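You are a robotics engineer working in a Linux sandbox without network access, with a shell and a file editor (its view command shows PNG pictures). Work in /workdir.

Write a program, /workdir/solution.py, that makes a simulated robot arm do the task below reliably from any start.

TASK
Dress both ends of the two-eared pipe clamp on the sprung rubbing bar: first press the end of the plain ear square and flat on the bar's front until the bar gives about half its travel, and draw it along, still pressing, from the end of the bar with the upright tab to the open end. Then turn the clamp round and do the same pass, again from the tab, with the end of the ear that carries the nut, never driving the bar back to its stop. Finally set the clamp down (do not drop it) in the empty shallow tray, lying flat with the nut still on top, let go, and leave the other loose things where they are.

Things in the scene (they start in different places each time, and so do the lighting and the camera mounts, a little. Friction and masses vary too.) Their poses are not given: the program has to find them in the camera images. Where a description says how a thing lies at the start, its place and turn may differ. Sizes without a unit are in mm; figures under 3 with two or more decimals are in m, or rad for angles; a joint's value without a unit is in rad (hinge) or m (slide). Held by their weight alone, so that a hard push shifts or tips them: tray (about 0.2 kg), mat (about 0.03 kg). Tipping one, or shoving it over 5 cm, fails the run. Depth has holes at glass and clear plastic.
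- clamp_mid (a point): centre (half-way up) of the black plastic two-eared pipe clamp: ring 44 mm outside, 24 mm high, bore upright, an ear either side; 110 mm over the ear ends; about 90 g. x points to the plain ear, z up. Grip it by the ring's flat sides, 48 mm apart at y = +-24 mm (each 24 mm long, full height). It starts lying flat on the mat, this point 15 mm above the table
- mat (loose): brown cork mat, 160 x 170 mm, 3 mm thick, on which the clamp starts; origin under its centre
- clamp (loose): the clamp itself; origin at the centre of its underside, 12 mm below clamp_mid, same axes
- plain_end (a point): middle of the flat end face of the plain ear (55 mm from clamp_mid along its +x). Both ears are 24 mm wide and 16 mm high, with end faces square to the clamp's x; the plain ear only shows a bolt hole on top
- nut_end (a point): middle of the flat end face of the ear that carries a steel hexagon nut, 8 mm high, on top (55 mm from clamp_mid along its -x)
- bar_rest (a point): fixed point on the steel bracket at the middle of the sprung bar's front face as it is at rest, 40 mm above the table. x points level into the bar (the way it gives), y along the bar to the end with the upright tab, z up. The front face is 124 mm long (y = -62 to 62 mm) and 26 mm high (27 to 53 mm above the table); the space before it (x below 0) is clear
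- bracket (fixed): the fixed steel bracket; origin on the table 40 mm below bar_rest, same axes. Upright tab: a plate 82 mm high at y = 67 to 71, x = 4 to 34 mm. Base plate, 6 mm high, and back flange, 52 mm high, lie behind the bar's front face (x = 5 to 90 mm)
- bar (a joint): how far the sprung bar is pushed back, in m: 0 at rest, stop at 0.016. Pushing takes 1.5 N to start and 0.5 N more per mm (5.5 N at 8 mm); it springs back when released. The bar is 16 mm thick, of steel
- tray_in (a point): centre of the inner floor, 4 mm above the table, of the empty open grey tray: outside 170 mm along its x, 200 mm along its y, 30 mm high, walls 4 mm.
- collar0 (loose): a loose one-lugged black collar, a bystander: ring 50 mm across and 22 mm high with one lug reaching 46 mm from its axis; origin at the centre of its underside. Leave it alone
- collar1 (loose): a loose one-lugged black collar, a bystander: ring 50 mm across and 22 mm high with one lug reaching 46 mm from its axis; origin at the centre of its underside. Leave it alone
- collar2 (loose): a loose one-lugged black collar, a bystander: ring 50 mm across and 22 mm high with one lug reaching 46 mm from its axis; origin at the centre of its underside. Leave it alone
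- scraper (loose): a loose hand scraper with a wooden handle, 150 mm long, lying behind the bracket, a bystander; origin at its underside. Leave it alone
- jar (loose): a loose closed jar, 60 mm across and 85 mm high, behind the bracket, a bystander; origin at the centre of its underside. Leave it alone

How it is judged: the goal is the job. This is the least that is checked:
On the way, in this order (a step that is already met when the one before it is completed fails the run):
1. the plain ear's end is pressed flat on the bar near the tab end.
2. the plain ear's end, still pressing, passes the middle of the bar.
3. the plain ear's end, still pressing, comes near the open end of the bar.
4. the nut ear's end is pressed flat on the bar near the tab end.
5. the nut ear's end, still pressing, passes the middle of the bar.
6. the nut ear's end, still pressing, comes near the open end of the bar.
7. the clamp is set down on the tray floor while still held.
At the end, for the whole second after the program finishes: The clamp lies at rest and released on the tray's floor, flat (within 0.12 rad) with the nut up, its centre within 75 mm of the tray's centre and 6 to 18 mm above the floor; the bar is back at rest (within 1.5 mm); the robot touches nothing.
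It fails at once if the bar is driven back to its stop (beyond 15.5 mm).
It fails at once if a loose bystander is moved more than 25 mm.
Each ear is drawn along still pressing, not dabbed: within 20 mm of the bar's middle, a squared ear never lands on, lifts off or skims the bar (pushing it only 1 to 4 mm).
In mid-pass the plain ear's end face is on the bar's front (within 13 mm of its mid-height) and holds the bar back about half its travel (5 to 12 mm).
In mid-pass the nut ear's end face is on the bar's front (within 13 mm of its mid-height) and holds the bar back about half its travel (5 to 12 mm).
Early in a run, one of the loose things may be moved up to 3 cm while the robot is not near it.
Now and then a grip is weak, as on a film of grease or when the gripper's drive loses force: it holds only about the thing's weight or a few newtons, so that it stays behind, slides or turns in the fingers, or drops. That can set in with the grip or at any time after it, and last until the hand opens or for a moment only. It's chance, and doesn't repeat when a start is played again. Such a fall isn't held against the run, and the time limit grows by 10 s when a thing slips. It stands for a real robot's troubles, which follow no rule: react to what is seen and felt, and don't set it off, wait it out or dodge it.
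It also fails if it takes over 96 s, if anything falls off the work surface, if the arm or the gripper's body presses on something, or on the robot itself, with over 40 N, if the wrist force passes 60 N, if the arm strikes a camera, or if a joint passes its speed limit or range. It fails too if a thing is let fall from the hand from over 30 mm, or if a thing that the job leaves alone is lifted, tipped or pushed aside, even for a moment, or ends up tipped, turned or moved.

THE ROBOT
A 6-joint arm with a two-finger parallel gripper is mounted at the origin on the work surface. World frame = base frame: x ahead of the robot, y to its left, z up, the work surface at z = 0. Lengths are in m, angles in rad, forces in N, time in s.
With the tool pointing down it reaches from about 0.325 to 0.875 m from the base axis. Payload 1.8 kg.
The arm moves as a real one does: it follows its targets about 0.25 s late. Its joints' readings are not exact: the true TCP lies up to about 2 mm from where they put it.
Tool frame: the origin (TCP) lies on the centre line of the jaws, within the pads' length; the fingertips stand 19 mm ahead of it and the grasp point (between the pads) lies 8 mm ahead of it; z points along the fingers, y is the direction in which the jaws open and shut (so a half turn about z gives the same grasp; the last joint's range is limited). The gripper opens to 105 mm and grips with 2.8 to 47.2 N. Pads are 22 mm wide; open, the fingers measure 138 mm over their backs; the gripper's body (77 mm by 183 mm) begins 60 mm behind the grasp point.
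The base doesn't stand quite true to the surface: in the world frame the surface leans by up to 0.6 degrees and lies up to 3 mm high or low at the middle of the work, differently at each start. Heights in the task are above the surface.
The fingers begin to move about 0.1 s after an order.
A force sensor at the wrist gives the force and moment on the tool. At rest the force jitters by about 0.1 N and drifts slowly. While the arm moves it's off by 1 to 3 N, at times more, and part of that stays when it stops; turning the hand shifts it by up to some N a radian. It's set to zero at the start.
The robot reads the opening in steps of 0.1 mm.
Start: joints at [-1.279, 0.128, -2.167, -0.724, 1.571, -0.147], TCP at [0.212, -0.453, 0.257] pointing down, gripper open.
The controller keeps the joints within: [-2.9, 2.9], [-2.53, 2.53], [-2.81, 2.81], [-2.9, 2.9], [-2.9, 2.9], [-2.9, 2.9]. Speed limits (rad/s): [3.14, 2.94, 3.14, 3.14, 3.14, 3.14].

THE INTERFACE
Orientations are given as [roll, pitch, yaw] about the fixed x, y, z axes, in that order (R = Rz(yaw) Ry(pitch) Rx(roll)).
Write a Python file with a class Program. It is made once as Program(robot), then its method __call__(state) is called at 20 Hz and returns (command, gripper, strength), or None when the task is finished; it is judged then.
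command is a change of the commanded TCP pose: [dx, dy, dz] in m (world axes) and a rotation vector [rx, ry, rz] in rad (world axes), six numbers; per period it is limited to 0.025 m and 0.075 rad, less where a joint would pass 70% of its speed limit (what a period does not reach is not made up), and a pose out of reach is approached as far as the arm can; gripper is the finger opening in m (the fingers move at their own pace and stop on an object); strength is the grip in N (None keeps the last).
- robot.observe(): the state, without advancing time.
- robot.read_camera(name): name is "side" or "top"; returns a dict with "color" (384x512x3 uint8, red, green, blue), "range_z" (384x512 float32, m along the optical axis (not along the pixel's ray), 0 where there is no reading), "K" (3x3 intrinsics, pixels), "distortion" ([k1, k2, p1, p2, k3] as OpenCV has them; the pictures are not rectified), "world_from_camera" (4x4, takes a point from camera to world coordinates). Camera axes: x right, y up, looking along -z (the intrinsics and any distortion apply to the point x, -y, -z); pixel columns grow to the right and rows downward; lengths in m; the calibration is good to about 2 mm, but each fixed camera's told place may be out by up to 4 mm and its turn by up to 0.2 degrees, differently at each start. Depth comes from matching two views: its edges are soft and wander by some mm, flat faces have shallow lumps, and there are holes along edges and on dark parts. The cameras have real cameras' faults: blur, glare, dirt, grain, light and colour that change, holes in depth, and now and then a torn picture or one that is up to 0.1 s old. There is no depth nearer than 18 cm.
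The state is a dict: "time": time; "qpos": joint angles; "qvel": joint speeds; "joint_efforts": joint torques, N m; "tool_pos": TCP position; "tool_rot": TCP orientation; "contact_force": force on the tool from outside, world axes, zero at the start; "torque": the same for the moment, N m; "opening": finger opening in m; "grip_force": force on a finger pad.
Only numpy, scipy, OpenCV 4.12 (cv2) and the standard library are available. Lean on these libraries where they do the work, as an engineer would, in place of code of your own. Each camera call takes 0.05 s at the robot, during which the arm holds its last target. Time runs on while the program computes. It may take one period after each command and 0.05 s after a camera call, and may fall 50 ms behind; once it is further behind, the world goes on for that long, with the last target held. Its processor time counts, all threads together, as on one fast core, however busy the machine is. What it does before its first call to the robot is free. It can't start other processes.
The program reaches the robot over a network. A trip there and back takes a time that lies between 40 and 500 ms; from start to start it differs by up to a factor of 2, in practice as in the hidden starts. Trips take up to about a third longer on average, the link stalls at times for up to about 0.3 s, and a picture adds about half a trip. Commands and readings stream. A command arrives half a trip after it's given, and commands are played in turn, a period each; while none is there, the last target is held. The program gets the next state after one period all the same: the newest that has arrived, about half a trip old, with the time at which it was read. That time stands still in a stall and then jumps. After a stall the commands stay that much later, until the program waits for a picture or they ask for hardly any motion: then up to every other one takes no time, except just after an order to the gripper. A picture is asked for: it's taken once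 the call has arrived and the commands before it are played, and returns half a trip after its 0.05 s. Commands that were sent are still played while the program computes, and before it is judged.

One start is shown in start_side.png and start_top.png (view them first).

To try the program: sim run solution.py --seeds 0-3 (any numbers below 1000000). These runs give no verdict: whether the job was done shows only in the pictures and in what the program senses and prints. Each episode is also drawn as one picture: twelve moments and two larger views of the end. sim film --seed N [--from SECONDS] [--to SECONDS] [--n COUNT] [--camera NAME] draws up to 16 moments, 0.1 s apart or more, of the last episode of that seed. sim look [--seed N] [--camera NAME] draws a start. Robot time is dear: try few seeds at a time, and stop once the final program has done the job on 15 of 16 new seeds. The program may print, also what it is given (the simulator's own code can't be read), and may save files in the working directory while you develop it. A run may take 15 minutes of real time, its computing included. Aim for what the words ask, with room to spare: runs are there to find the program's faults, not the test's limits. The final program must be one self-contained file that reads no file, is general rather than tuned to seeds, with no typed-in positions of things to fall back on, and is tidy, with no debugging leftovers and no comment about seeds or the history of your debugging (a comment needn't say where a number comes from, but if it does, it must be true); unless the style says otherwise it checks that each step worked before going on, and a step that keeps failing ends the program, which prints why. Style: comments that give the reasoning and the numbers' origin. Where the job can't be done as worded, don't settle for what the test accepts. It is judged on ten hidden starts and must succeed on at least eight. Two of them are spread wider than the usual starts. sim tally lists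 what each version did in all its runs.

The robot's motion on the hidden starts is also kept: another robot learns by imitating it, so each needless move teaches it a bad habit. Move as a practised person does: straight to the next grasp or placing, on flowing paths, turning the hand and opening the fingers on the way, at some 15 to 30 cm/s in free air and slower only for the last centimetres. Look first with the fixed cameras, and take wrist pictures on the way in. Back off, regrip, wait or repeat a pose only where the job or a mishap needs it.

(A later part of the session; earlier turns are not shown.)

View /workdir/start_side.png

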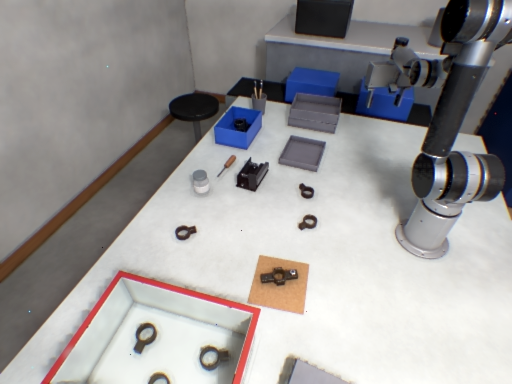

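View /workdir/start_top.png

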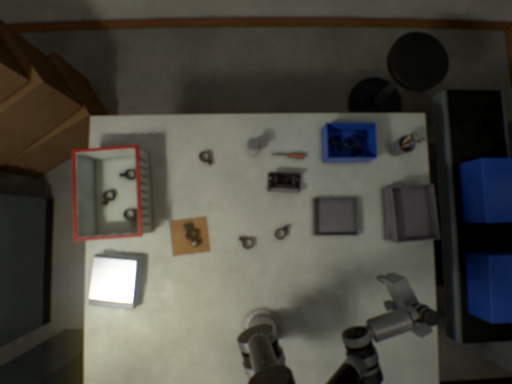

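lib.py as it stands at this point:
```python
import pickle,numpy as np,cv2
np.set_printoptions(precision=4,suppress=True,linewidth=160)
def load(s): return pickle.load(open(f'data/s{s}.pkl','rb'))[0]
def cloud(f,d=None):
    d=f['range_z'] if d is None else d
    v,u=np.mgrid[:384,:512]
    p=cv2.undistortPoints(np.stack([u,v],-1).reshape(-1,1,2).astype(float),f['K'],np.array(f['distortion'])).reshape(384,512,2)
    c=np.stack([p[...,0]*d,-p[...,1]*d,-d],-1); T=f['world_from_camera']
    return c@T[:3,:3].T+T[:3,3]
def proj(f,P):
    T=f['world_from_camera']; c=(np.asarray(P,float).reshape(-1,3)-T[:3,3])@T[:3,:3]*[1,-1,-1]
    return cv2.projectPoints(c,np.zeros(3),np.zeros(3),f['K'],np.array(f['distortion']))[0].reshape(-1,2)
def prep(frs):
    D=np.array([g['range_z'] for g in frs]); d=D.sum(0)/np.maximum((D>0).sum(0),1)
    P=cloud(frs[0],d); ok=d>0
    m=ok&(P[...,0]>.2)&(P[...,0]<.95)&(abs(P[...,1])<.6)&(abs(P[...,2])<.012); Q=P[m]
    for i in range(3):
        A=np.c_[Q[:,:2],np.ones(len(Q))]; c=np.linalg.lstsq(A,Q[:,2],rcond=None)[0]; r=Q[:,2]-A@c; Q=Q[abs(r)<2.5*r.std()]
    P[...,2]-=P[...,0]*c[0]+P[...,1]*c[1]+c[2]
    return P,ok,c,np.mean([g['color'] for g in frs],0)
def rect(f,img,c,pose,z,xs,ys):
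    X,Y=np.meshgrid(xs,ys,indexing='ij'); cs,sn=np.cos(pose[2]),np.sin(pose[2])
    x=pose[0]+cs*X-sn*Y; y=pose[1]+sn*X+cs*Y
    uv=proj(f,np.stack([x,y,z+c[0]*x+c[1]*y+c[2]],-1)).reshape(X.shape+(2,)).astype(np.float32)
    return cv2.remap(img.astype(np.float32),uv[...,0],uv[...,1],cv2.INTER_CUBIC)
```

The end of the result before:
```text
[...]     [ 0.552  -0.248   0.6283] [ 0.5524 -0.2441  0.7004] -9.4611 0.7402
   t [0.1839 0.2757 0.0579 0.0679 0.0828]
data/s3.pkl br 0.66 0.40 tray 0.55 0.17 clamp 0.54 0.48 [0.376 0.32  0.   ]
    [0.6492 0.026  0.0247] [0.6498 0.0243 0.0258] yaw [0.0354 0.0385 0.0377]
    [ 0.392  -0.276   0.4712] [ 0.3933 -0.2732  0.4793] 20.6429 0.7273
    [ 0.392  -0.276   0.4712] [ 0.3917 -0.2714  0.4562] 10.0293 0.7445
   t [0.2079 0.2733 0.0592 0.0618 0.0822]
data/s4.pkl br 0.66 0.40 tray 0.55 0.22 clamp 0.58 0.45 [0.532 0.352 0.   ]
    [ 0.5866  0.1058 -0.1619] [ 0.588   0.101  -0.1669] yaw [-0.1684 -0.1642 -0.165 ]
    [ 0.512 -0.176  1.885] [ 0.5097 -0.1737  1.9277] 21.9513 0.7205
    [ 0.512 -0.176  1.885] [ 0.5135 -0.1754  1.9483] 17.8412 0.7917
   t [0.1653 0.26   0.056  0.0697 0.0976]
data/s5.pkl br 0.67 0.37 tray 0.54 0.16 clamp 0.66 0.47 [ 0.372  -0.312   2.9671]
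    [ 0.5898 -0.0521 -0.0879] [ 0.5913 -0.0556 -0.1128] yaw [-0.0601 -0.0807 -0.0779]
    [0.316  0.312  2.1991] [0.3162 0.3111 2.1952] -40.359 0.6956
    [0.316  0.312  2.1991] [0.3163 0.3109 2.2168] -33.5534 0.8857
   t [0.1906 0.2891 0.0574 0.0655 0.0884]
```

```bash
cd /workdir; cat > part_exp.py <<'E'

DT=0.05
def profile(n_ramp, T):
    n=max(int(np.ceil(T/DT)),1)
    v=np.convolve(np.ones(n), np.hanning(n_ramp+2)[1:-1]); return np.cumsum(v)/v.sum()
import pickle
class Program:
    def __init__(s,robot):
        s.robot=robot
        s.TB=Template(bracket_distance,.14,.02,np.arange(-.9,.91,.1))
        s.TT=Template(tray_distance,.15,.02,np.arange(0,np.pi,np.pi/36))
        s.TC=Template(clamp_distance,.075,.016,np.arange(0,np.pi,np.pi/20))
        s.g=s.job(); s.log=[]; s.pics=[]; s.open=.105; s.force=30; s.tag=''
    def __call__(s,st):
        s.st=st
        if not s.log: s.tgt=np.r_[st['tool_pos'],st['tool_rot'][2]]
        old=s.tgt.copy()
        try: next(s.g)
        except StopIteration:
            pickle.dump((s.fr,s.log,s.pics,s.info),open('/workdir/data/e_%d.pkl'%int(s.fr['top'][0]['world_from_camera'][0,3]*1e5),'wb')); return None
        s.log.append((st,s.tgt.copy(),s.tag)); d=s.tgt-old
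        return [d[0],d[1],d[2],0,0,d[3]],s.open,s.force
    def go(s,goal,v=.25,ramp=8):
        a=s.tgt.copy(); d=np.array(goal)-a
        for f in profile(ramp,max(np.linalg.norm(d[:3])/v,abs(d[3])/1.4)):
            s.tgt=a+f*d; yield
    def wait(s,t):
        for i in range(int(t/DT)): yield
    def pic(s,n): s.pics.append((n,{c:s.robot.read_camera(c) for c in('top','side')},s.robot.observe()))
    def job(s):
        s.fr=fr={n:[s.robot.read_camera(n) for i in range(3)] for n in('top','side')}
        V=[View(Camera(fr[n][0]),fr[n]) for n in fr]; H=height_map(V)
        R=np.linalg.norm(MAP_XY,axis=-1); reach=(R>.3)&(R<.85)
        b,_=s.TB.match(np.clip(H/.04,0,1)*~grow(H>.075,3),reach)
        b=np.mean([fit_bracket(v,b) for v in V],0); b[2]=bar_direction(V,b)
        t,_=s.TT.match(np.clip(H/.018,0,1)*~grow(H>.045,3),reach)
        c,_=s.TC.match(clamp_evidence(V),reach); f=[fit_clamp(v,c,.003) for v in V]
        c=np.mean([a[0] for a in f],0)
        if sum(a[1] for a in f)<0: c[2]+=np.pi
        pl=.35*V[0].camera.plane+.65*V[1].camera.plane
        tz=lambda p: pl@(p[0],p[1],1)
        s.info=dict(b=b,t=t,c=c,pl=pl); print(s.info)
        az=np.arctan2(c[1],c[0])-.15; yaw=az+wrap(c[2]-az); 
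        if abs(yaw-az)>2.8: yaw=az+wrap(c[2]-az,np.pi)
        s.open=.074; s.tag='to'
        yield from s.go([c[0],c[1],tz(c)+.028+.06,yaw]); s.pic('hover'); s.tag='down'
        yield from s.go([c[0],c[1],tz(c)+.028,yaw],v=.1); yield from s.wait(.3)
        s.open=0; s.tag='close'; yield from s.wait(1.2); s.tag='lift'
        yield from s.go([c[0],c[1],tz(c)+.07,yaw]); s.tag='carry'
        at=lambda x,y,dz=0:[*to_world((x-.055,y),b),tz(b)+.053+dz,b[2]]
        yield from s.go(at(-.018,.044,.017)); yield from s.go(at(-.018,.044)); s.tag='stand'
        yield from s.wait(.5); s.pic('stand'); yield from s.wait(.3); s.tag='press'
        yield from s.go(at(.007,.044),v=.015,ramp=3); s.tag='hold'; yield from s.wait(.8); s.pic('press'); s.tag='draw'
        yield from s.go(at(.007,-.048),v=.05); s.tag='hold2'; yield from s.wait(.8); s.pic('end');s.tag='back'
        yield from s.go(at(-.018,-.048),v=.015,ramp=3); s.tag='stand2';yield from s.wait(.8); s.tag='turn'
        p=at(-.035,-.048); p[3]+=1.57; p[2]=tz(p)+.025+.012
        yield from s.go(p); yield from s.wait(.5); s.pic('turn'); s.tag='set'
        p[2]-=.0135; yield from s.go(p,v=.01,ramp=3); s.tag='rest'; yield from s.wait(.8)
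        s.open=.074; s.tag='open'; yield from s.wait(.8); p[2]+=.035; s.tag='up'; yield from s.go(p); yield from s.wait(.3); s.pic('up')
E
cat part_see.py part_exp.py > exp.py; sim run exp.py --seeds 3-4; ls -t data pics
```

```text
seed 3: ran (25.84 s, 0.17 s of it while the program computed)
  peaks (forces smoothed over 0.04 s; joint_speed as a share of its limit): {'wrist_N': 18.3, 'joint_speed': 0.44}
  printed:
    {'b': array([0.64984515, 0.02480399, 0.0379229 ]), 't': array([0.376, 0.32 , 0.   ]), 'c': array([ 0.39251272, -0.27181927,  0.46165345]), 'pl': array([ 0.00807636, -0.00010368, -0.00569045])}
seed 4: ran (26.93 s, 0.2 s of it while the program computed)
  peaks (forces smoothed over 0.04 s; joint_speed as a share of its limit): {'wrist_N': 17.49, 'joint_speed': 0.57}
  printed:
    {'b': array([ 0.58755216,  0.10428022, -0.16471098]), 't': array([0.532, 0.352, 0.   ]), 'c': array([ 0.51188548, -0.17466636,  1.9384853 ]), 'pl': array([-6.09623303e-03,  9.88203716e-05,  2.06220617e-03])}
seed 3 drawn, picture: /workdir/pics/film_8_3.png
seed 4 drawn, picture: /workdir/pics/film_8_4.png
2 run
pics:
film_8_4.png
film_8_3.png
look_1.png

data:
e_46041.pkl
e_46349.pkl
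s5.pkl
s4.pkl
s1.pkl
s0.pkl
s2.pkl
s3.pkl
```

```bash
cd /workdir; cat >> lib.py <<'E'
def plot(fn,t,panels,tags=None,W=1800,Hh=260):
    im=np.full((Hh*len(panels),W,3),255,np.uint8); cols=[(0,0,220),(0,150,0),(220,0,0),(0,0,0),(200,0,200),(0,160,200)]
    X=lambda a:(60+(a-t[0])/(t[-1]-t[0])*(W-70))
    for k,(name,Y) in enumerate(panels):
        Y=np.array(Y,float).reshape(len(t),-1); lo,hi=np.nanmin(Y),np.nanmax(Y)+1e-9
        f=lambda y:k*Hh+Hh-15-(y-lo)/(hi-lo)*(Hh-35)
        st=10**np.floor(np.log10((hi-lo)/4)); st*=(1 if (hi-lo)/st<12 else 2 if (hi-lo)/st<24 else 5)
        for g in np.arange(np.ceil(lo/st)*st,hi,st):
            cv2.line(im,(60,int(f(g))),(W,int(f(g))),(225,225,225)); cv2.putText(im,'%.3g'%round(g,6),(2,int(f(g))+4),0,.4,(0,0,0))
        for g in np.arange(np.ceil(t[0]),t[-1]):
            cv2.line(im,(int(X(g)),k*Hh),(int(X(g)),k*Hh+Hh),(235,235,235)); cv2.putText(im,'%d'%g,(int(X(g)),k*Hh+Hh-2),0,.35,(0,0,0))
        for j in range(Y.shape[1]): cv2.polylines(im,[np.int32(np.c_[X(t),f(Y[:,j])])],False,cols[j],1,cv2.LINE_AA)
        cv2.putText(im,name,(70,k*Hh+28),0,.55,(0,0,0))
    if tags:
        for i in range(1,len(t)):
            if tags[i]!=tags[i-1]: cv2.line(im,(int(X(t[i])),0),(int(X(t[i])),len(im)),(170,200,170)); cv2.putText(im,tags[i],(int(X(t[i])),10),0,.4,(0,0,0))
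    cv2.imwrite(fn,im)
E
cat > v.py <<'E'
from lib import *
for k,fn in enumerate(['data/e_46349.pkl','data/e_46041.pkl']):
    fr,log,pics,info=pickle.load(open(fn,'rb')); b=info['b']; c,s=np.cos(b[2]),np.sin(b[2]); R=np.array([[c,-s,0],[s,c,0],[0,0,1]])
    g=lambda n:np.array([l[0][n] for l in log]); t=g('time'); T=np.array([l[1] for l in log])
    P=(g('tool_pos')-[b[0],b[1],0])@R*1e3
    plot(f'p{k}.png',t,[('F',g('contact_force')@R),('M',g('torque')@R),('x,z',np.c_[np.clip(P[:,0]+55,-25,10),np.clip(P[:,2]-50,-30,20)]),('err',np.clip((g('tool_pos')-T[:,:3])@R*1e3,-5,5)),('open,grip',np.c_[g('opening')*1e3,g('grip_force')])],[l[2] for l in log])
    print([ (l[2],round(l[0]['opening']*1e3,1)) for l in log[::15]]); print(np.unique(np.round(np.diff(t),2),return_counts=True))
    rows=[]
    for cam in ('side','top'):
        row=[];row2=[]
        for n,p,st in pics:
            f=p[cam]; u,v=proj(f,st['tool_pos'])[0].astype(int); r=45
            row.append(cv2.resize(f['color'][v-r:v+r,u-r:u+r,::-1],(315,315),interpolation=cv2.INTER_CUBIC))
            z=cloud(f)[...,2]; zc=cv2.applyColorMap(np.clip((z+.01)/.15*255,0,255).astype(np.uint8),cv2.COLORMAP_TURBO); zc[f['range_z']==0]=0
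            row2.append(cv2.resize(zc[v-r:v+r,u-r:u+r],(315,315),interpolation=cv2.INTER_NEAREST))
        rows+=[np.hstack(row),np.hstack(row2)]
    cv2.imwrite(f'q{k}.png',np.vstack(rows[:3]))
cv2.imwrite('q.png',np.vstack([cv2.imread('q0.png'),cv2.imread('q1.png')]))
E
python3 v.py
```

View /workdir/p0.png

View /workdir/p1.png

View /workdir/q.png

View /workdir/pics/film_8_3.png

```text
[('to', 105.4), ('to', 74.0), ('to', 74.0), ('down', 74.0), ('close', 74.0), ('close', 47.8), ('lift', 47.8), ('carry', 47.8), ('carry', 47.8), ('carry', 47.8), ('stand', 47.8), ('press', 47.8), ('press', 47.8), ('hold', 47.8), ('draw', 47.8), ('draw', 47.8), ('draw', 47.8), ('hold2', 47.8), ('back', 47.8), ('back', 47.8), ('back', 47.8), ('stand2', 47.8), ('turn', 47.8), ('turn', 47.8), ('set', 47.8), ('set', 47.8), ('rest', 47.8), ('open', 47.8), ('up', 74.0)]
(array([0.  , 0.02, 0.03, 0.04, 0.05, 0.06, 0.08, 0.13, 0.35, 0.38, 1.05]), array([  1,   1,   1,  60, 303,  58,   1,   1,   3,   2,   1]))
[('to', 105.4), ('to', 74.0), ('to', 74.0), ('to', 74.0), ('down', 74.0), ('close', 74.0), ('close', 47.9), ('lift', 47.9), ('carry', 47.9), ('carry', 47.9), ('carry', 47.9), ('stand', 47.9), ('press', 47.9), ('press', 47.9), ('hold', 47.9), ('draw', 47.9), ('draw', 47.9), ('draw', 47.9), ('hold2', 47.9), ('back', 47.9), ('back', 47.9), ('back', 47.9), ('stand2', 47.9), ('turn', 47.9), ('turn', 47.9), ('set', 47.9), ('set', 47.9), ('rest', 47.9), ('open', 47.9), ('open', 74.0), ('up', 74.0)]
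(array([0.  , 0.04, 0.05, 0.06, 0.22, 0.31, 0.37, 0.38, 1.16]), array([  2,  23, 395,  23,   1,   1,   1,   3,   1]))
```

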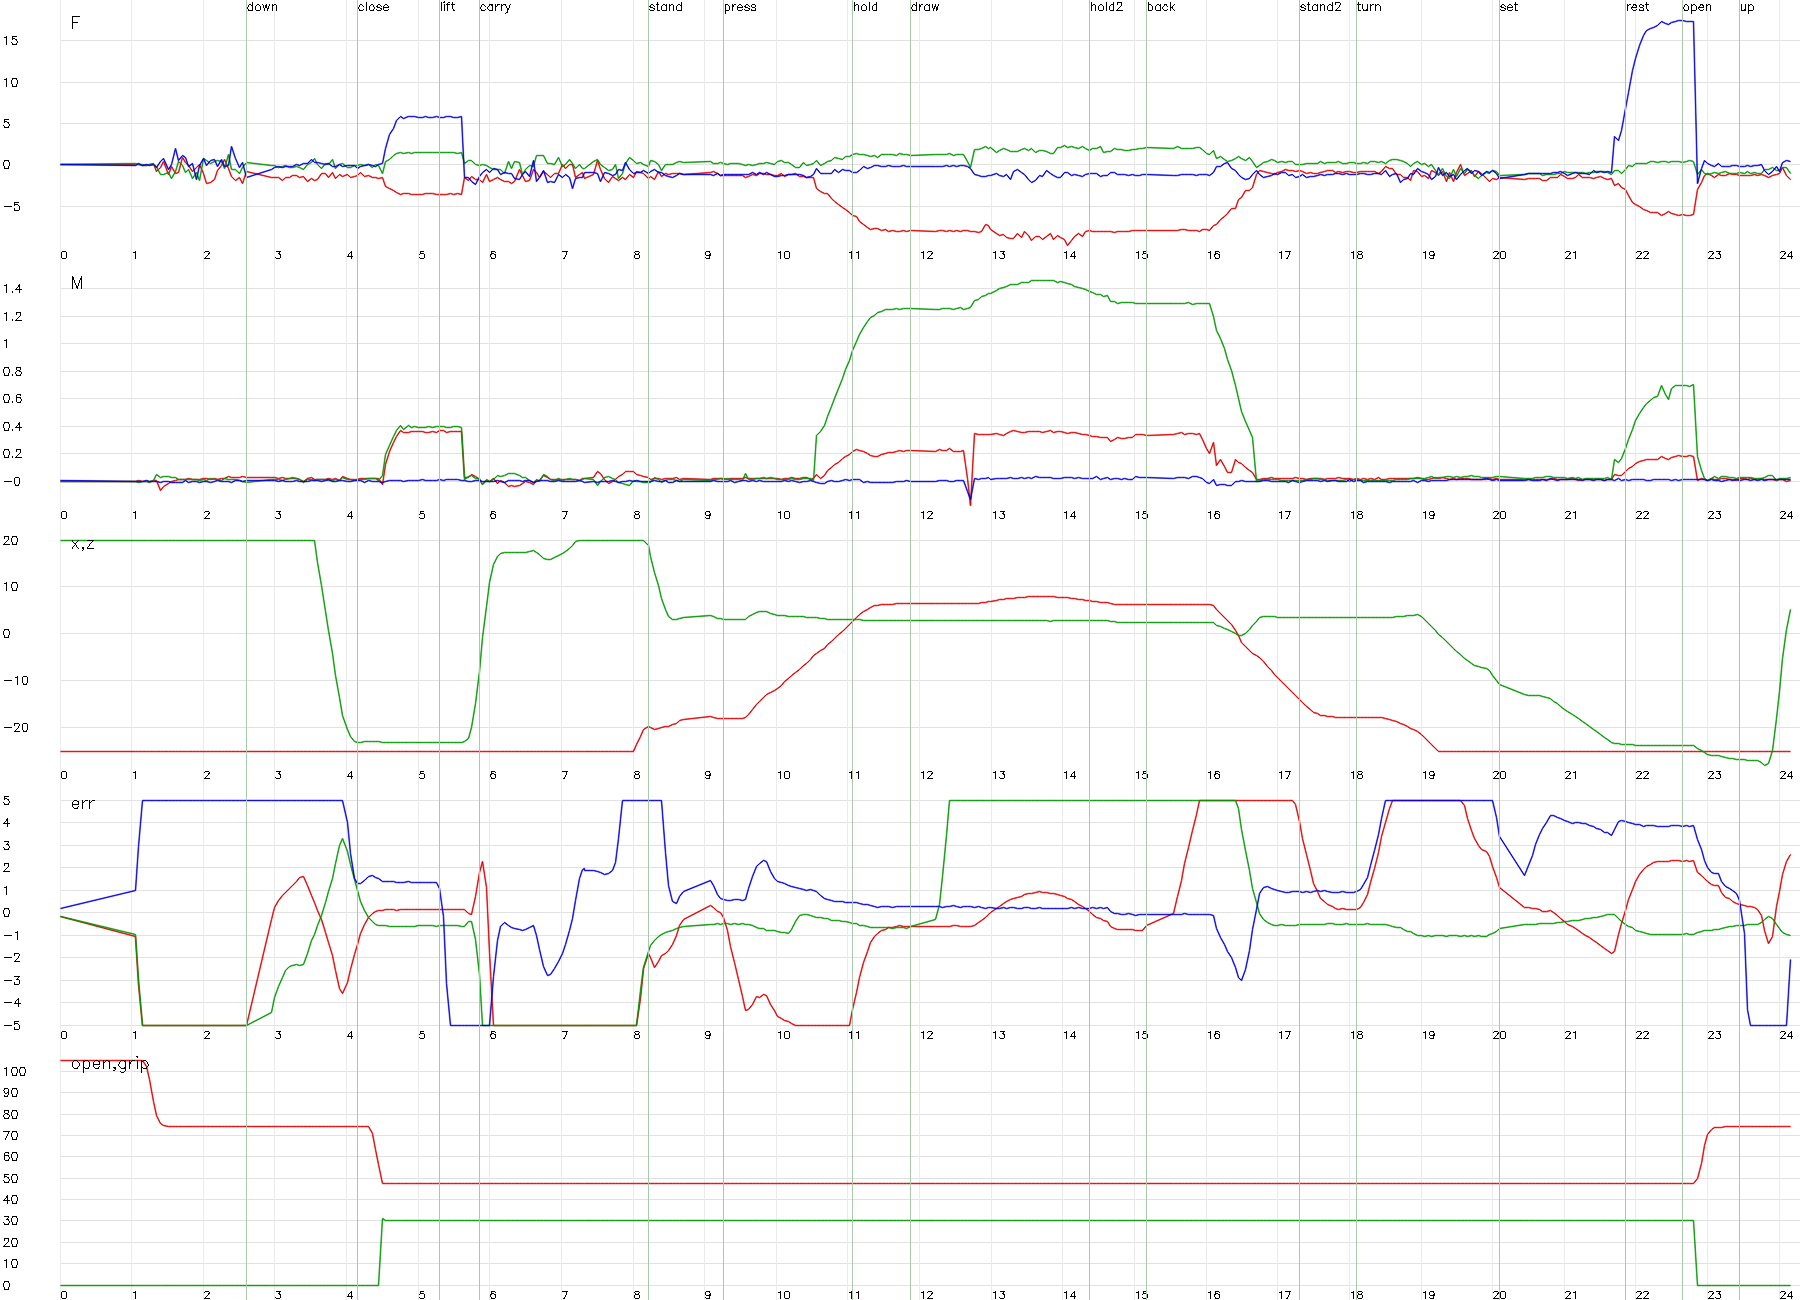

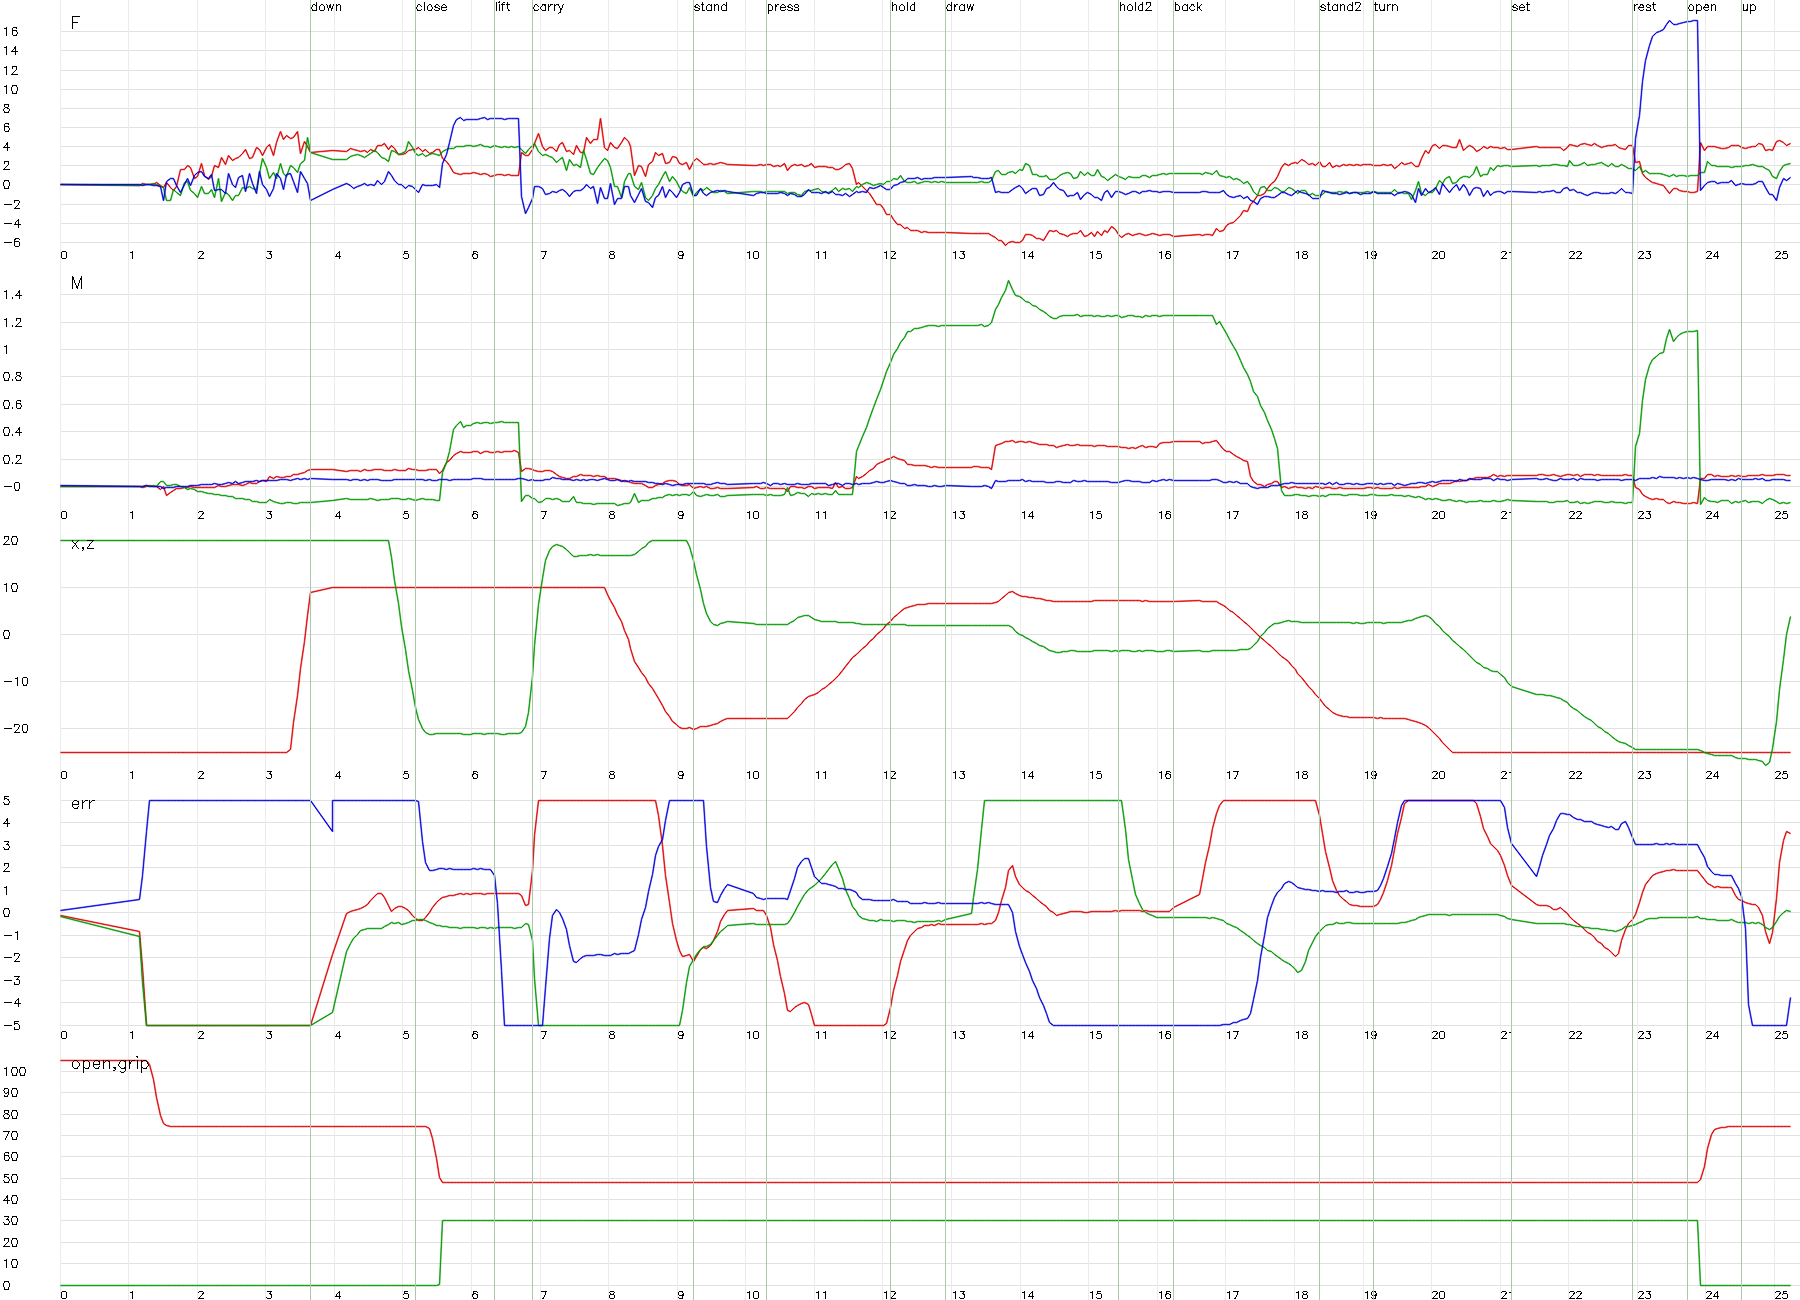

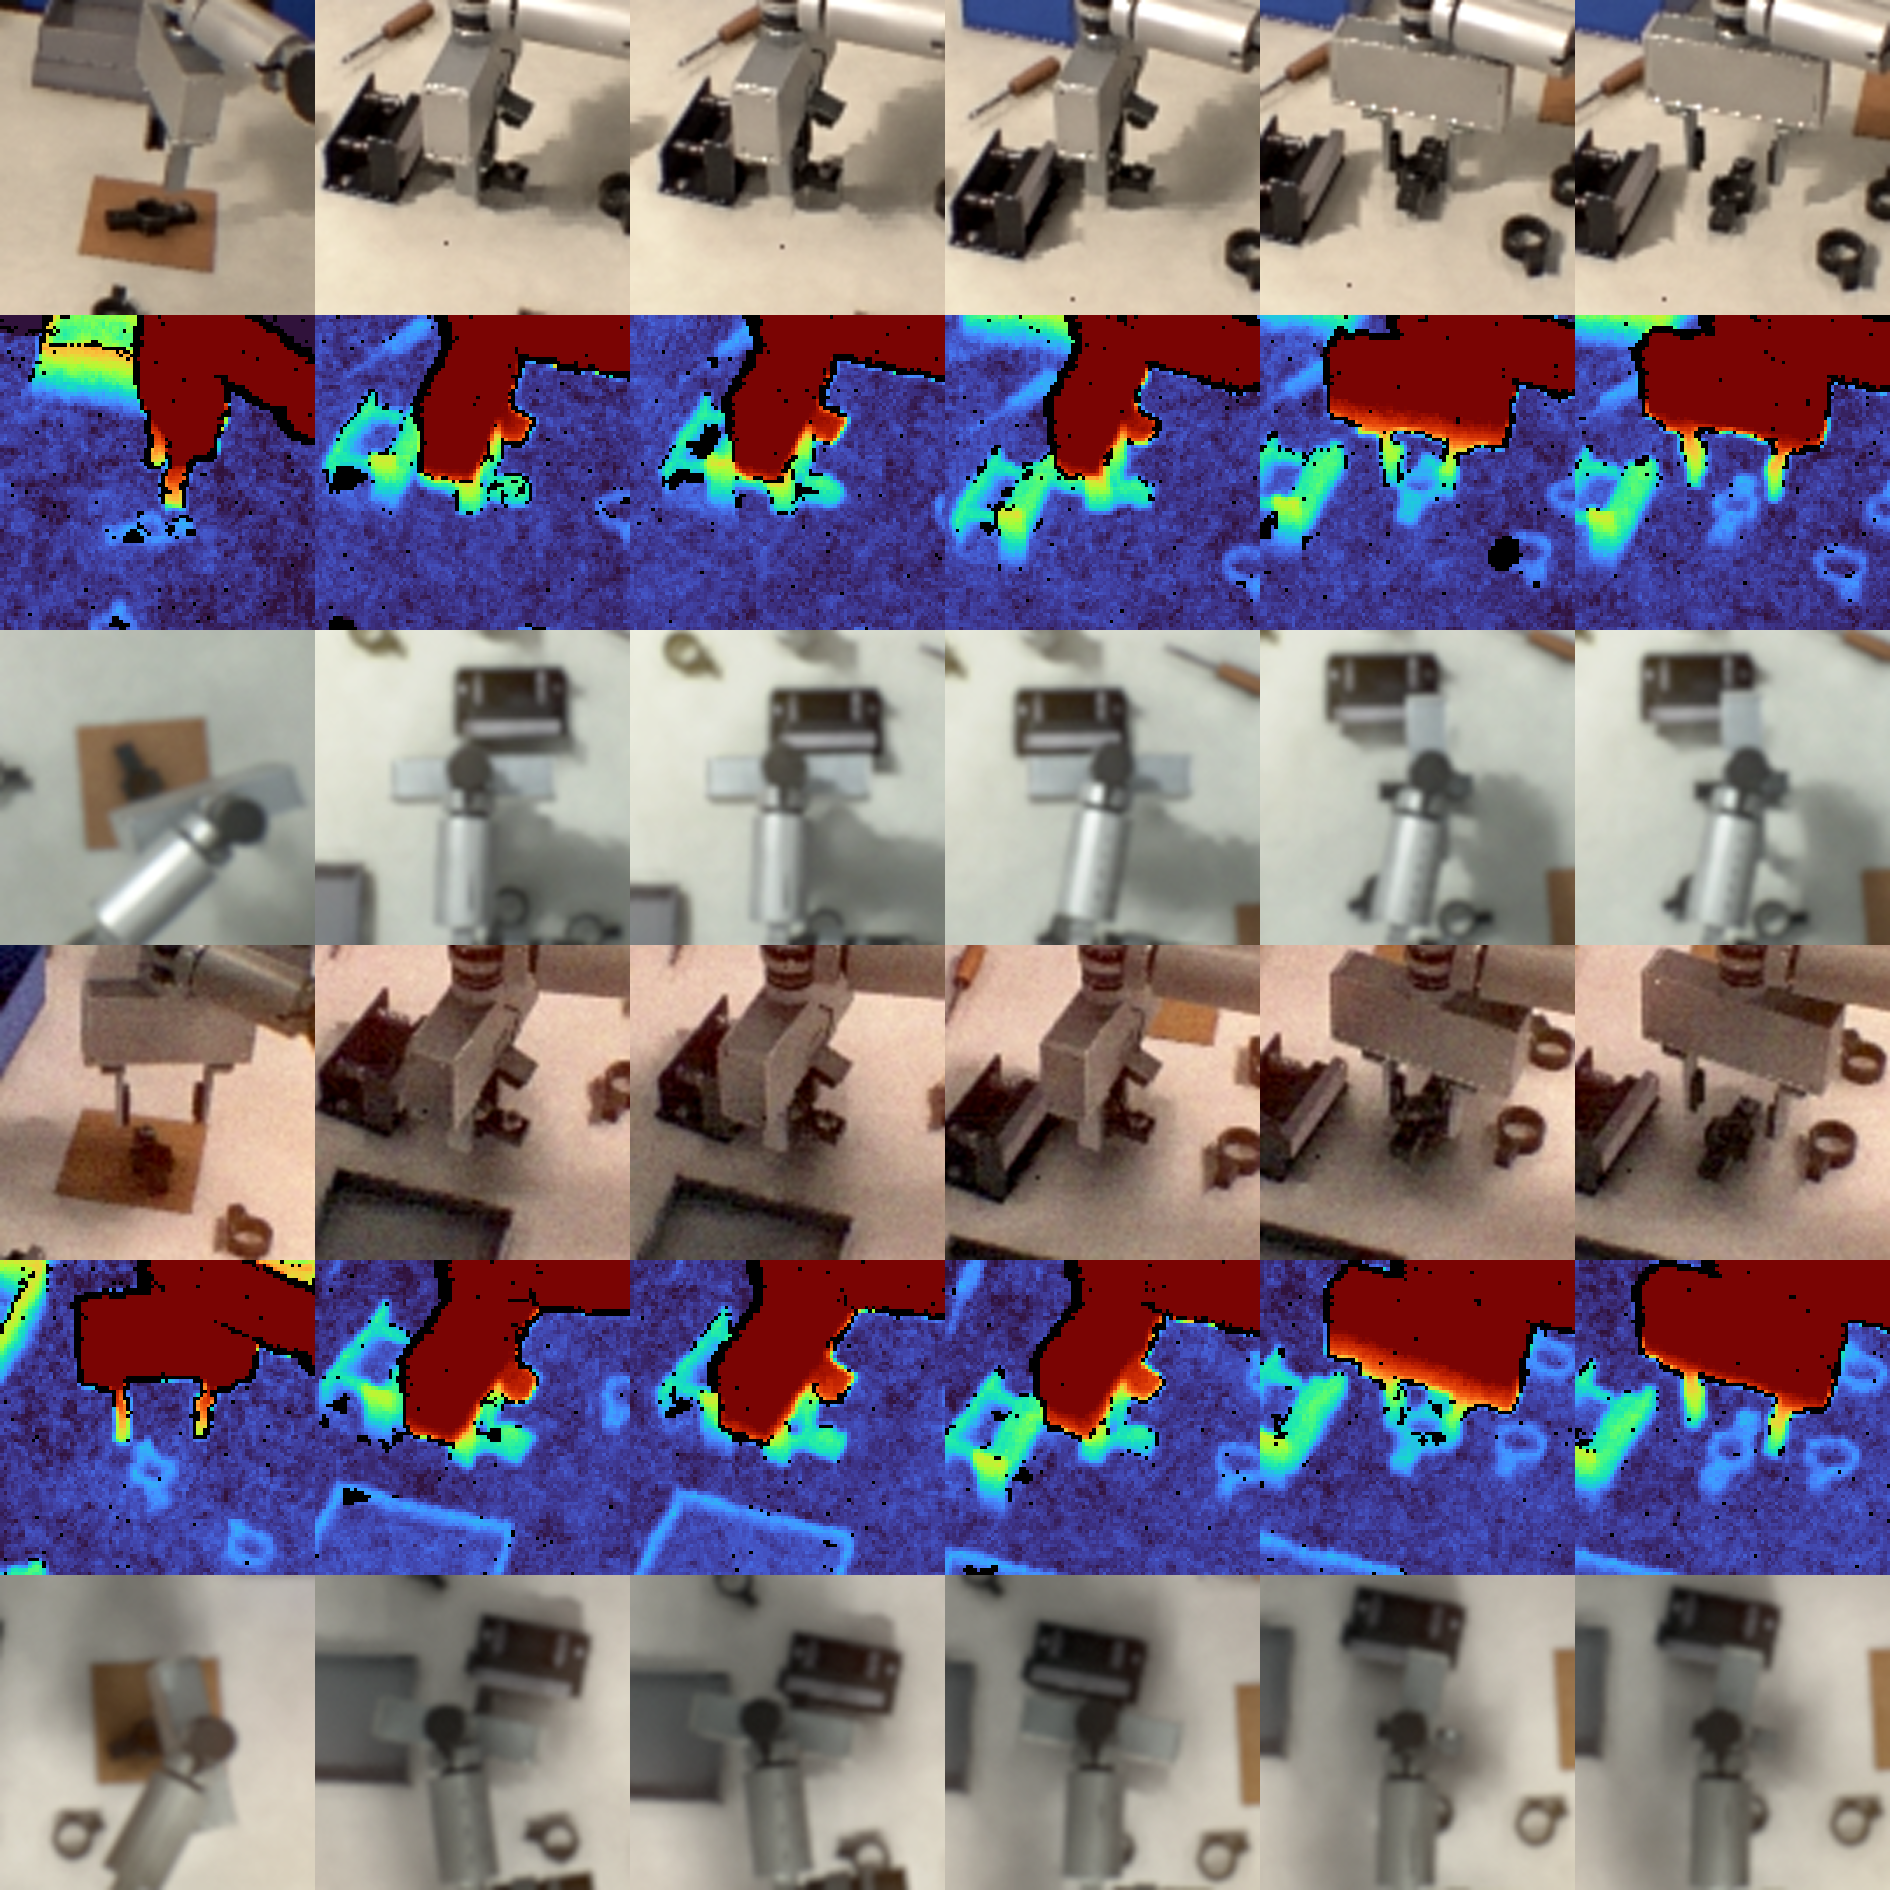

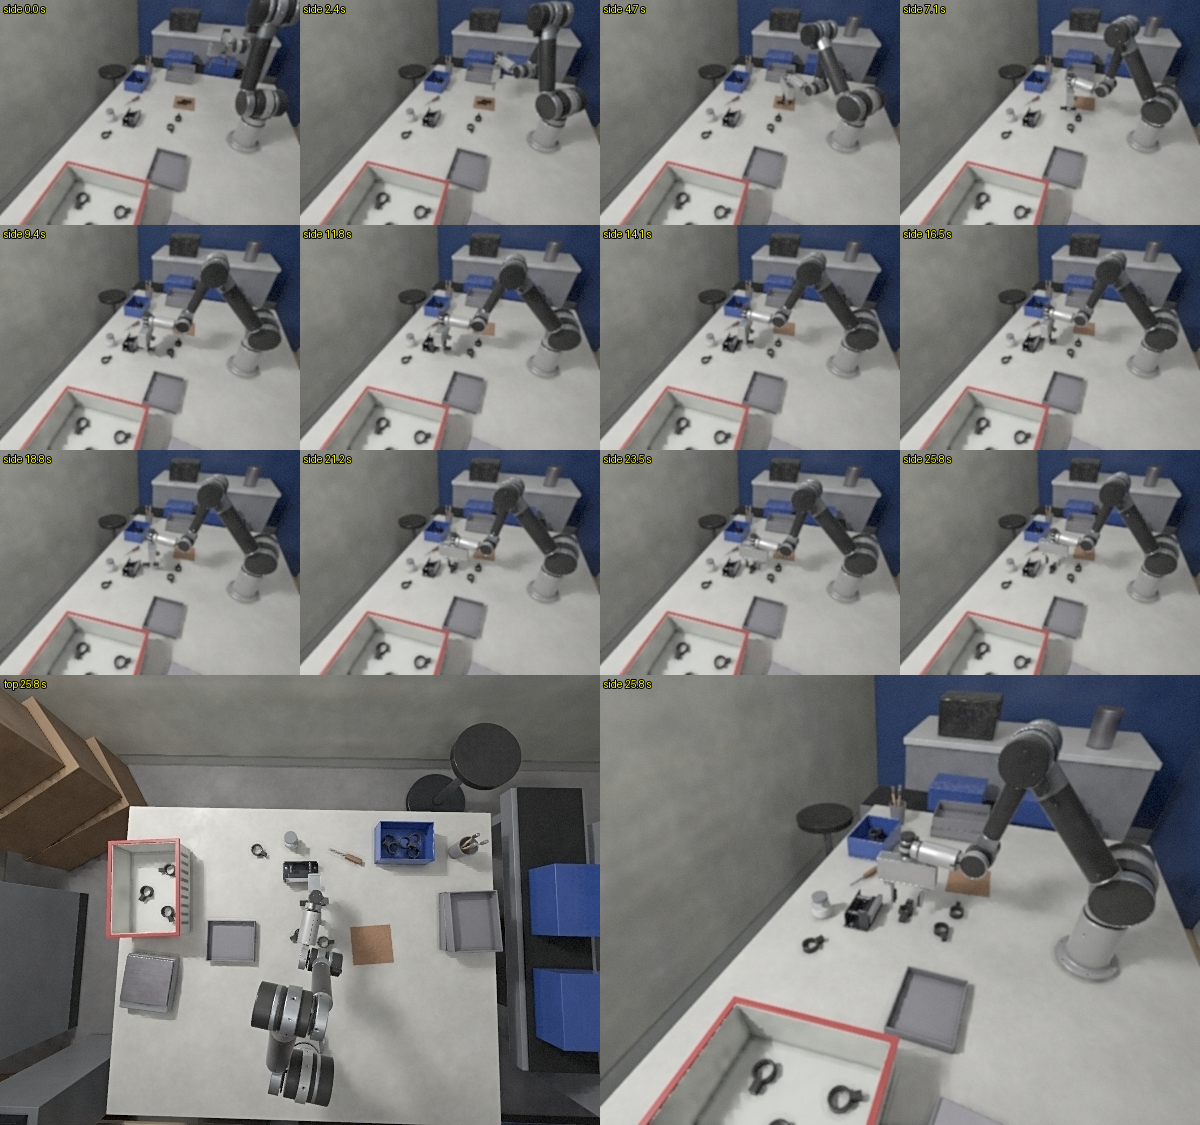

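```bash
cd /workdir; cat > v.py <<'E'
import pickle
exec(open('part_see.py').read())
np.set_printoptions(precision=3,suppress=True,linewidth=170)
for k,fn in enumerate(['data/e_46349.pkl','data/e_46041.pkl']):
    fr,log,pics,info=pickle.load(open(fn,'rb')); b=info['b']; c,s=np.cos(b[2]),np.sin(b[2]); R=np.array([[c,-s,0],[s,c,0],[0,0,1]])
    g=lambda n:np.array([l[0][n] for l in log]); t=g('time'); tag=np.array([l[2] for l in log])
    P=(g('tool_pos')-[b[0],b[1],0])@R*1e3; F=g('contact_force')@R; M=g('torque')@R
    i0=np.where(tag=='press')[0][:12]; F-=F[i0].mean(0); M-=M[i0].mean(0)
    m=M[:,1]>.2; m&=np.isin(tag,['press','hold','draw','hold2','back','stand2'])
    print('L',np.sum((M[m,1]+.055*F[m,2])*-F[m,0])/np.sum(F[m,0]**2))
    for i in np.where(m)[0][::3]:
        d=((M[i,1])/.187-1.5)/.5; d2=((M[i,1]+.055*F[i,2])/.19-1.5)/.5
        print(tag[i],P[i]+[55,0,0],F[i],'d %.1f x0 %.1f | %.1f'%(d,P[i,0]+55-d,P[i,0]+55-d2))
    cam=Camera(fr['side'][0]); pl=info['pl']
    zg=g('tool_pos')[tag=='close'][-1]; hang=zg[2]-pl@[*zg[:2],1]-.003
    for n,p,st in pics[1:4]:
        v=View(cam,[p['side']]); Q=v.points[v.valid]; tp=st['tool_pos']; L=to_local(Q[:,:2],np.r_[tp[:2],st['tool_rot'][2]])
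        z=Q[:,2]-(tp[2]-pl@[*tp[:2],1]-hang)
        m=(L[:,0]<-.026)&(L[:,0]>-.06)&(abs(L[:,1])<.018)&(z>-.012)&(z<.045)
        print(n,m.sum(),np.percentile(z[m],[50,70,85])*1e3)
E
python3 v.py
```

```text
L 0.19097564707487497
press [-4.108 43.794 53.491] [-1.619  0.402  0.7  ] d 0.4 x0 -4.5 | -4.8
press [-2.38  43.733 53.119] [-2.195  0.256  0.019] d 1.8 x0 -4.2 | -4.1
press [-0.203 43.633 53.036] [-3.564  0.666  0.25 ] d 4.0 x0 -4.2 | -4.3
press [ 1.938 43.534 52.978] [-4.507  0.946  0.492] d 6.2 x0 -4.3 | -4.4
hold [ 4.093 43.434 52.951] [-5.612  1.199  0.429] d 8.2 x0 -4.1 | -4.2
hold [ 5.671 43.339 52.875] [-6.615  0.894  0.804] d 9.5 x0 -3.8 | -4.1
hold [ 6.184 43.324 52.801] [-6.741  1.097  0.981] d 10.0 x0 -3.8 | -4.1
hold [ 6.334 43.31  52.791] [-6.748  1.191  0.908] d 10.2 x0 -3.8 | -4.1
hold [ 6.39  43.322 52.813] [-6.726  1.173  0.985] d 10.2 x0 -3.8 | -4.2
draw [ 6.392 43.317 52.809] [-6.813  1.137  0.949] d 10.2 x0 -3.8 | -4.1
draw [ 6.396 43.313 52.817] [-6.831  1.161  1.011] d 10.2 x0 -3.8 | -4.2
draw [ 6.405 43.328 52.829] [-6.683  1.136  0.962] d 10.2 x0 -3.8 | -4.2
draw [ 6.377 43.277 52.817] [-6.651  0.3    0.976] d 10.2 x0 -3.8 | -4.2
draw [ 6.543 41.276 52.824] [-6.944  1.818 -0.201] d 10.9 x0 -4.4 | -4.0
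draw [ 6.913 34.767 52.767] [-6.088  1.926 -0.138] d 11.4 x0 -4.5 | -4.2
draw [ 7.285 27.374 52.755] [-7.245  1.697 -0.211] d 11.7 x0 -4.5 | -4.1
draw [ 7.564 20.905 52.779] [-7.654  1.531 -0.594] d 12.1 x0 -4.5 | -3.9
draw [ 7.718 14.235 52.733] [-7.538  1.709  0.162] d 12.2 x0 -4.5 | -4.3
draw [ 7.85   6.988 52.736] [-7.924  1.841 -0.995] d 12.4 x0 -4.5 | -3.7
draw [ 7.9   -0.46  52.739] [-7.829  1.688 -0.251] d 12.4 x0 -4.5 | -4.1
draw [ 7.847 -8.342 52.742] [-7.726  1.26  -0.161] d 12.4 x0 -4.5 | -4.2
draw [  7.708 -15.364  52.755] [-7.73   2.205  0.212] d 12.3 x0 -4.6 | -4.4
draw [  7.478 -22.796  52.75 ] [-7.39   2.019 -0.013] d 12.0 x0 -4.5 | -4.2
draw [  7.162 -30.195  52.742] [-6.797  1.9   -0.048] d 11.7 x0 -4.6 | -4.3
hold2 [  6.8   -36.58   52.752] [-6.779  1.899  0.047] d 11.3 x0 -4.5 | -4.3
hold2 [  6.604 -40.032  52.769] [-6.783  1.569 -0.142] d 11.2 x0 -4.6 | -4.3
hold2 [  6.265 -41.13   52.495] [-6.856  1.767 -0.065] d 10.6 x0 -4.4 | -4.1
hold2 [  6.246 -41.395  52.494] [-6.751  1.584 -0.169] d 10.7 x0 -4.4 | -4.1
hold2 [  6.219 -41.415  52.477] [-6.708  1.837 -0.133] d 10.6 x0 -4.4 | -4.1
back [  6.221 -41.451  52.473] [-6.648  1.924 -0.134] d 10.6 x0 -4.4 | -4.1
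back [  6.226 -41.454  52.489] [-6.629  1.912 -0.059] d 10.6 x0 -4.4 | -4.1
back [  6.208 -41.422  52.448] [-6.725  1.979 -0.176] d 10.6 x0 -4.4 | -4.1
back [  6.192 -41.464  52.459] [-6.579  1.289 -0.096] d 10.6 x0 -4.4 | -4.2
back [  5.165 -41.958  51.852] [-5.916  0.729  0.948] d 8.5 x0 -3.4 | -3.7
back [  2.82  -42.359  50.841] [-4.641  0.301  1.347] d 6.3 x0 -3.5 | -4.1
back [ -0.434 -43.395  49.679] [-2.99   0.937 -0.028] d 3.2 x0 -3.6 | -3.5
back [ -3.511 -46.152  50.865] [-1.824  0.757 -0.491] d 0.7 x0 -4.3 | -3.9
stand 52 [16.42  20.234 22.191]
press 58 [14.935 18.627 22.833]
end 46 [16.386 18.739 21.978]
L 0.18615218220554341
press [-4.309 44.035 52.369] [-1.92   0.635  0.301] d 0.4 x0 -4.7 | -4.8
press [-2.369 43.698 52.066] [-2.61   1.018  0.207] d 2.2 x0 -4.5 | -4.6
press [-0.15  43.621 52.037] [-4.018  0.791  0.677] d 4.4 x0 -4.6 | -4.8
press [ 2.06  43.625 52.045] [-5.065  1.164  0.508] d 6.6 x0 -4.5 | -4.6
hold [ 4.193 43.627 51.992] [-6.129  1.344  0.987] d 8.4 x0 -4.2 | -4.6
hold [ 5.753 43.618 51.96 ] [-6.445  1.045  1.62 ] d 9.6 x0 -3.9 | -4.6
hold [ 6.279 43.609 51.893] [-6.731  0.991  1.731] d 9.9 x0 -3.6 | -4.4
hold [ 6.423 43.621 51.899] [-6.954  1.165  1.67 ] d 10.1 x0 -3.7 | -4.5
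hold [ 6.489 43.623 51.923] [-6.923  1.024  1.795] d 10.1 x0 -3.6 | -4.4
draw [ 6.483 43.588 51.887] [-7.056  1.097  1.837] d 10.2 x0 -3.7 | -4.5
draw [ 6.492 43.6   51.919] [-7.02   1.188  1.652] d 10.2 x0 -3.7 | -4.5
draw [ 6.503 43.539 51.902] [-7.285  1.291  1.756] d 10.4 x0 -3.9 | -4.7
draw [ 7.521 41.274 51.832] [-7.756  1.924  0.176] d 12.3 x0 -4.8 | -4.7
draw [ 9.094 36.326 51.482] [-7.933  2.249  0.461] d 13.0 x0 -3.9 | -3.9
draw [ 8.093 29.028 49.632] [-7.84   2.267  0.596] d 12.3 x0 -4.2 | -4.3
draw [ 7.758 21.522 48.471] [-7.3   1.92  0.61] d 11.7 x0 -3.9 | -4.0
draw [ 7.344 13.943 47.338] [-7.823  1.624 -0.063] d 11.2 x0 -3.9 | -3.6
draw [ 6.998  6.325 46.288] [-6.911  1.374  1.195] d 10.7 x0 -3.7 | -4.2
draw [ 6.942 -1.135 46.288] [-7.181  2.025  0.449] d 10.9 x0 -4.0 | -4.0
draw [ 7.035 -8.594 46.463] [-7.053  1.44  -0.122] d 10.9 x0 -3.9 | -3.6
draw [  7.018 -16.068  46.438] [-7.346  1.768 -0.021] d 10.9 x0 -3.9 | -3.7
draw [  7.057 -23.574  46.456] [-7.359  1.796 -0.286] d 10.8 x0 -3.8 | -3.4
draw [  7.062 -31.032  46.452] [-6.794  1.552  0.188] d 10.9 x0 -3.8 | -3.7
draw [  7.068 -38.386  46.453] [-6.624  1.918  0.286] d 10.9 x0 -3.9 | -3.8
hold2 [  7.083 -44.31   46.465] [-7.123  1.338 -0.057] d 10.9 x0 -3.8 | -3.5
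hold2 [  7.075 -47.184  46.441] [-7.161  1.62   0.319] d 10.9 x0 -3.8 | -3.8
hold2 [  7.076 -47.984  46.458] [-7.326  1.82   0.259] d 10.9 x0 -3.8 | -3.8
hold2 [  7.037 -48.215  46.433] [-7.149  1.766  0.266] d 10.9 x0 -3.9 | -3.8
hold2 [  7.051 -48.212  46.454] [-7.168  1.932  0.28 ] d 10.9 x0 -3.9 | -3.8
back [  7.058 -48.229  46.453] [-7.2    1.971  0.229] d 10.9 x0 -3.9 | -3.8
back [  7.045 -48.255  46.441] [-7.155  1.998  0.184] d 10.9 x0 -3.9 | -3.8
back [  6.615 -48.299  46.489] [-6.91   1.784  0.167] d 10.5 x0 -3.9 | -3.8
back [  5.112 -48.547  46.524] [-6.049  1.636 -0.249] d 9.1 x0 -4.0 | -3.6
back [  3.358 -48.806  46.688] [-5.192  1.288 -0.11 ] d 7.4 x0 -4.1 | -3.8
back [  1.504 -49.13   47.019] [-4.066  0.721 -0.685] d 5.8 x0 -4.3 | -3.8
back [ -0.726 -49.484  49.486] [-3.059  0.525 -0.44 ] d 3.9 x0 -4.6 | -4.3
back [ -2.573 -49.744  51.789] [-1.812  0.212 -0.344] d 2.1 x0 -4.6 | -4.4
stand 77 [17.803 21.319 24.255]
press 65 [18.248 20.292 22.878]
end 58 [18.013 22.669 26.053]
```

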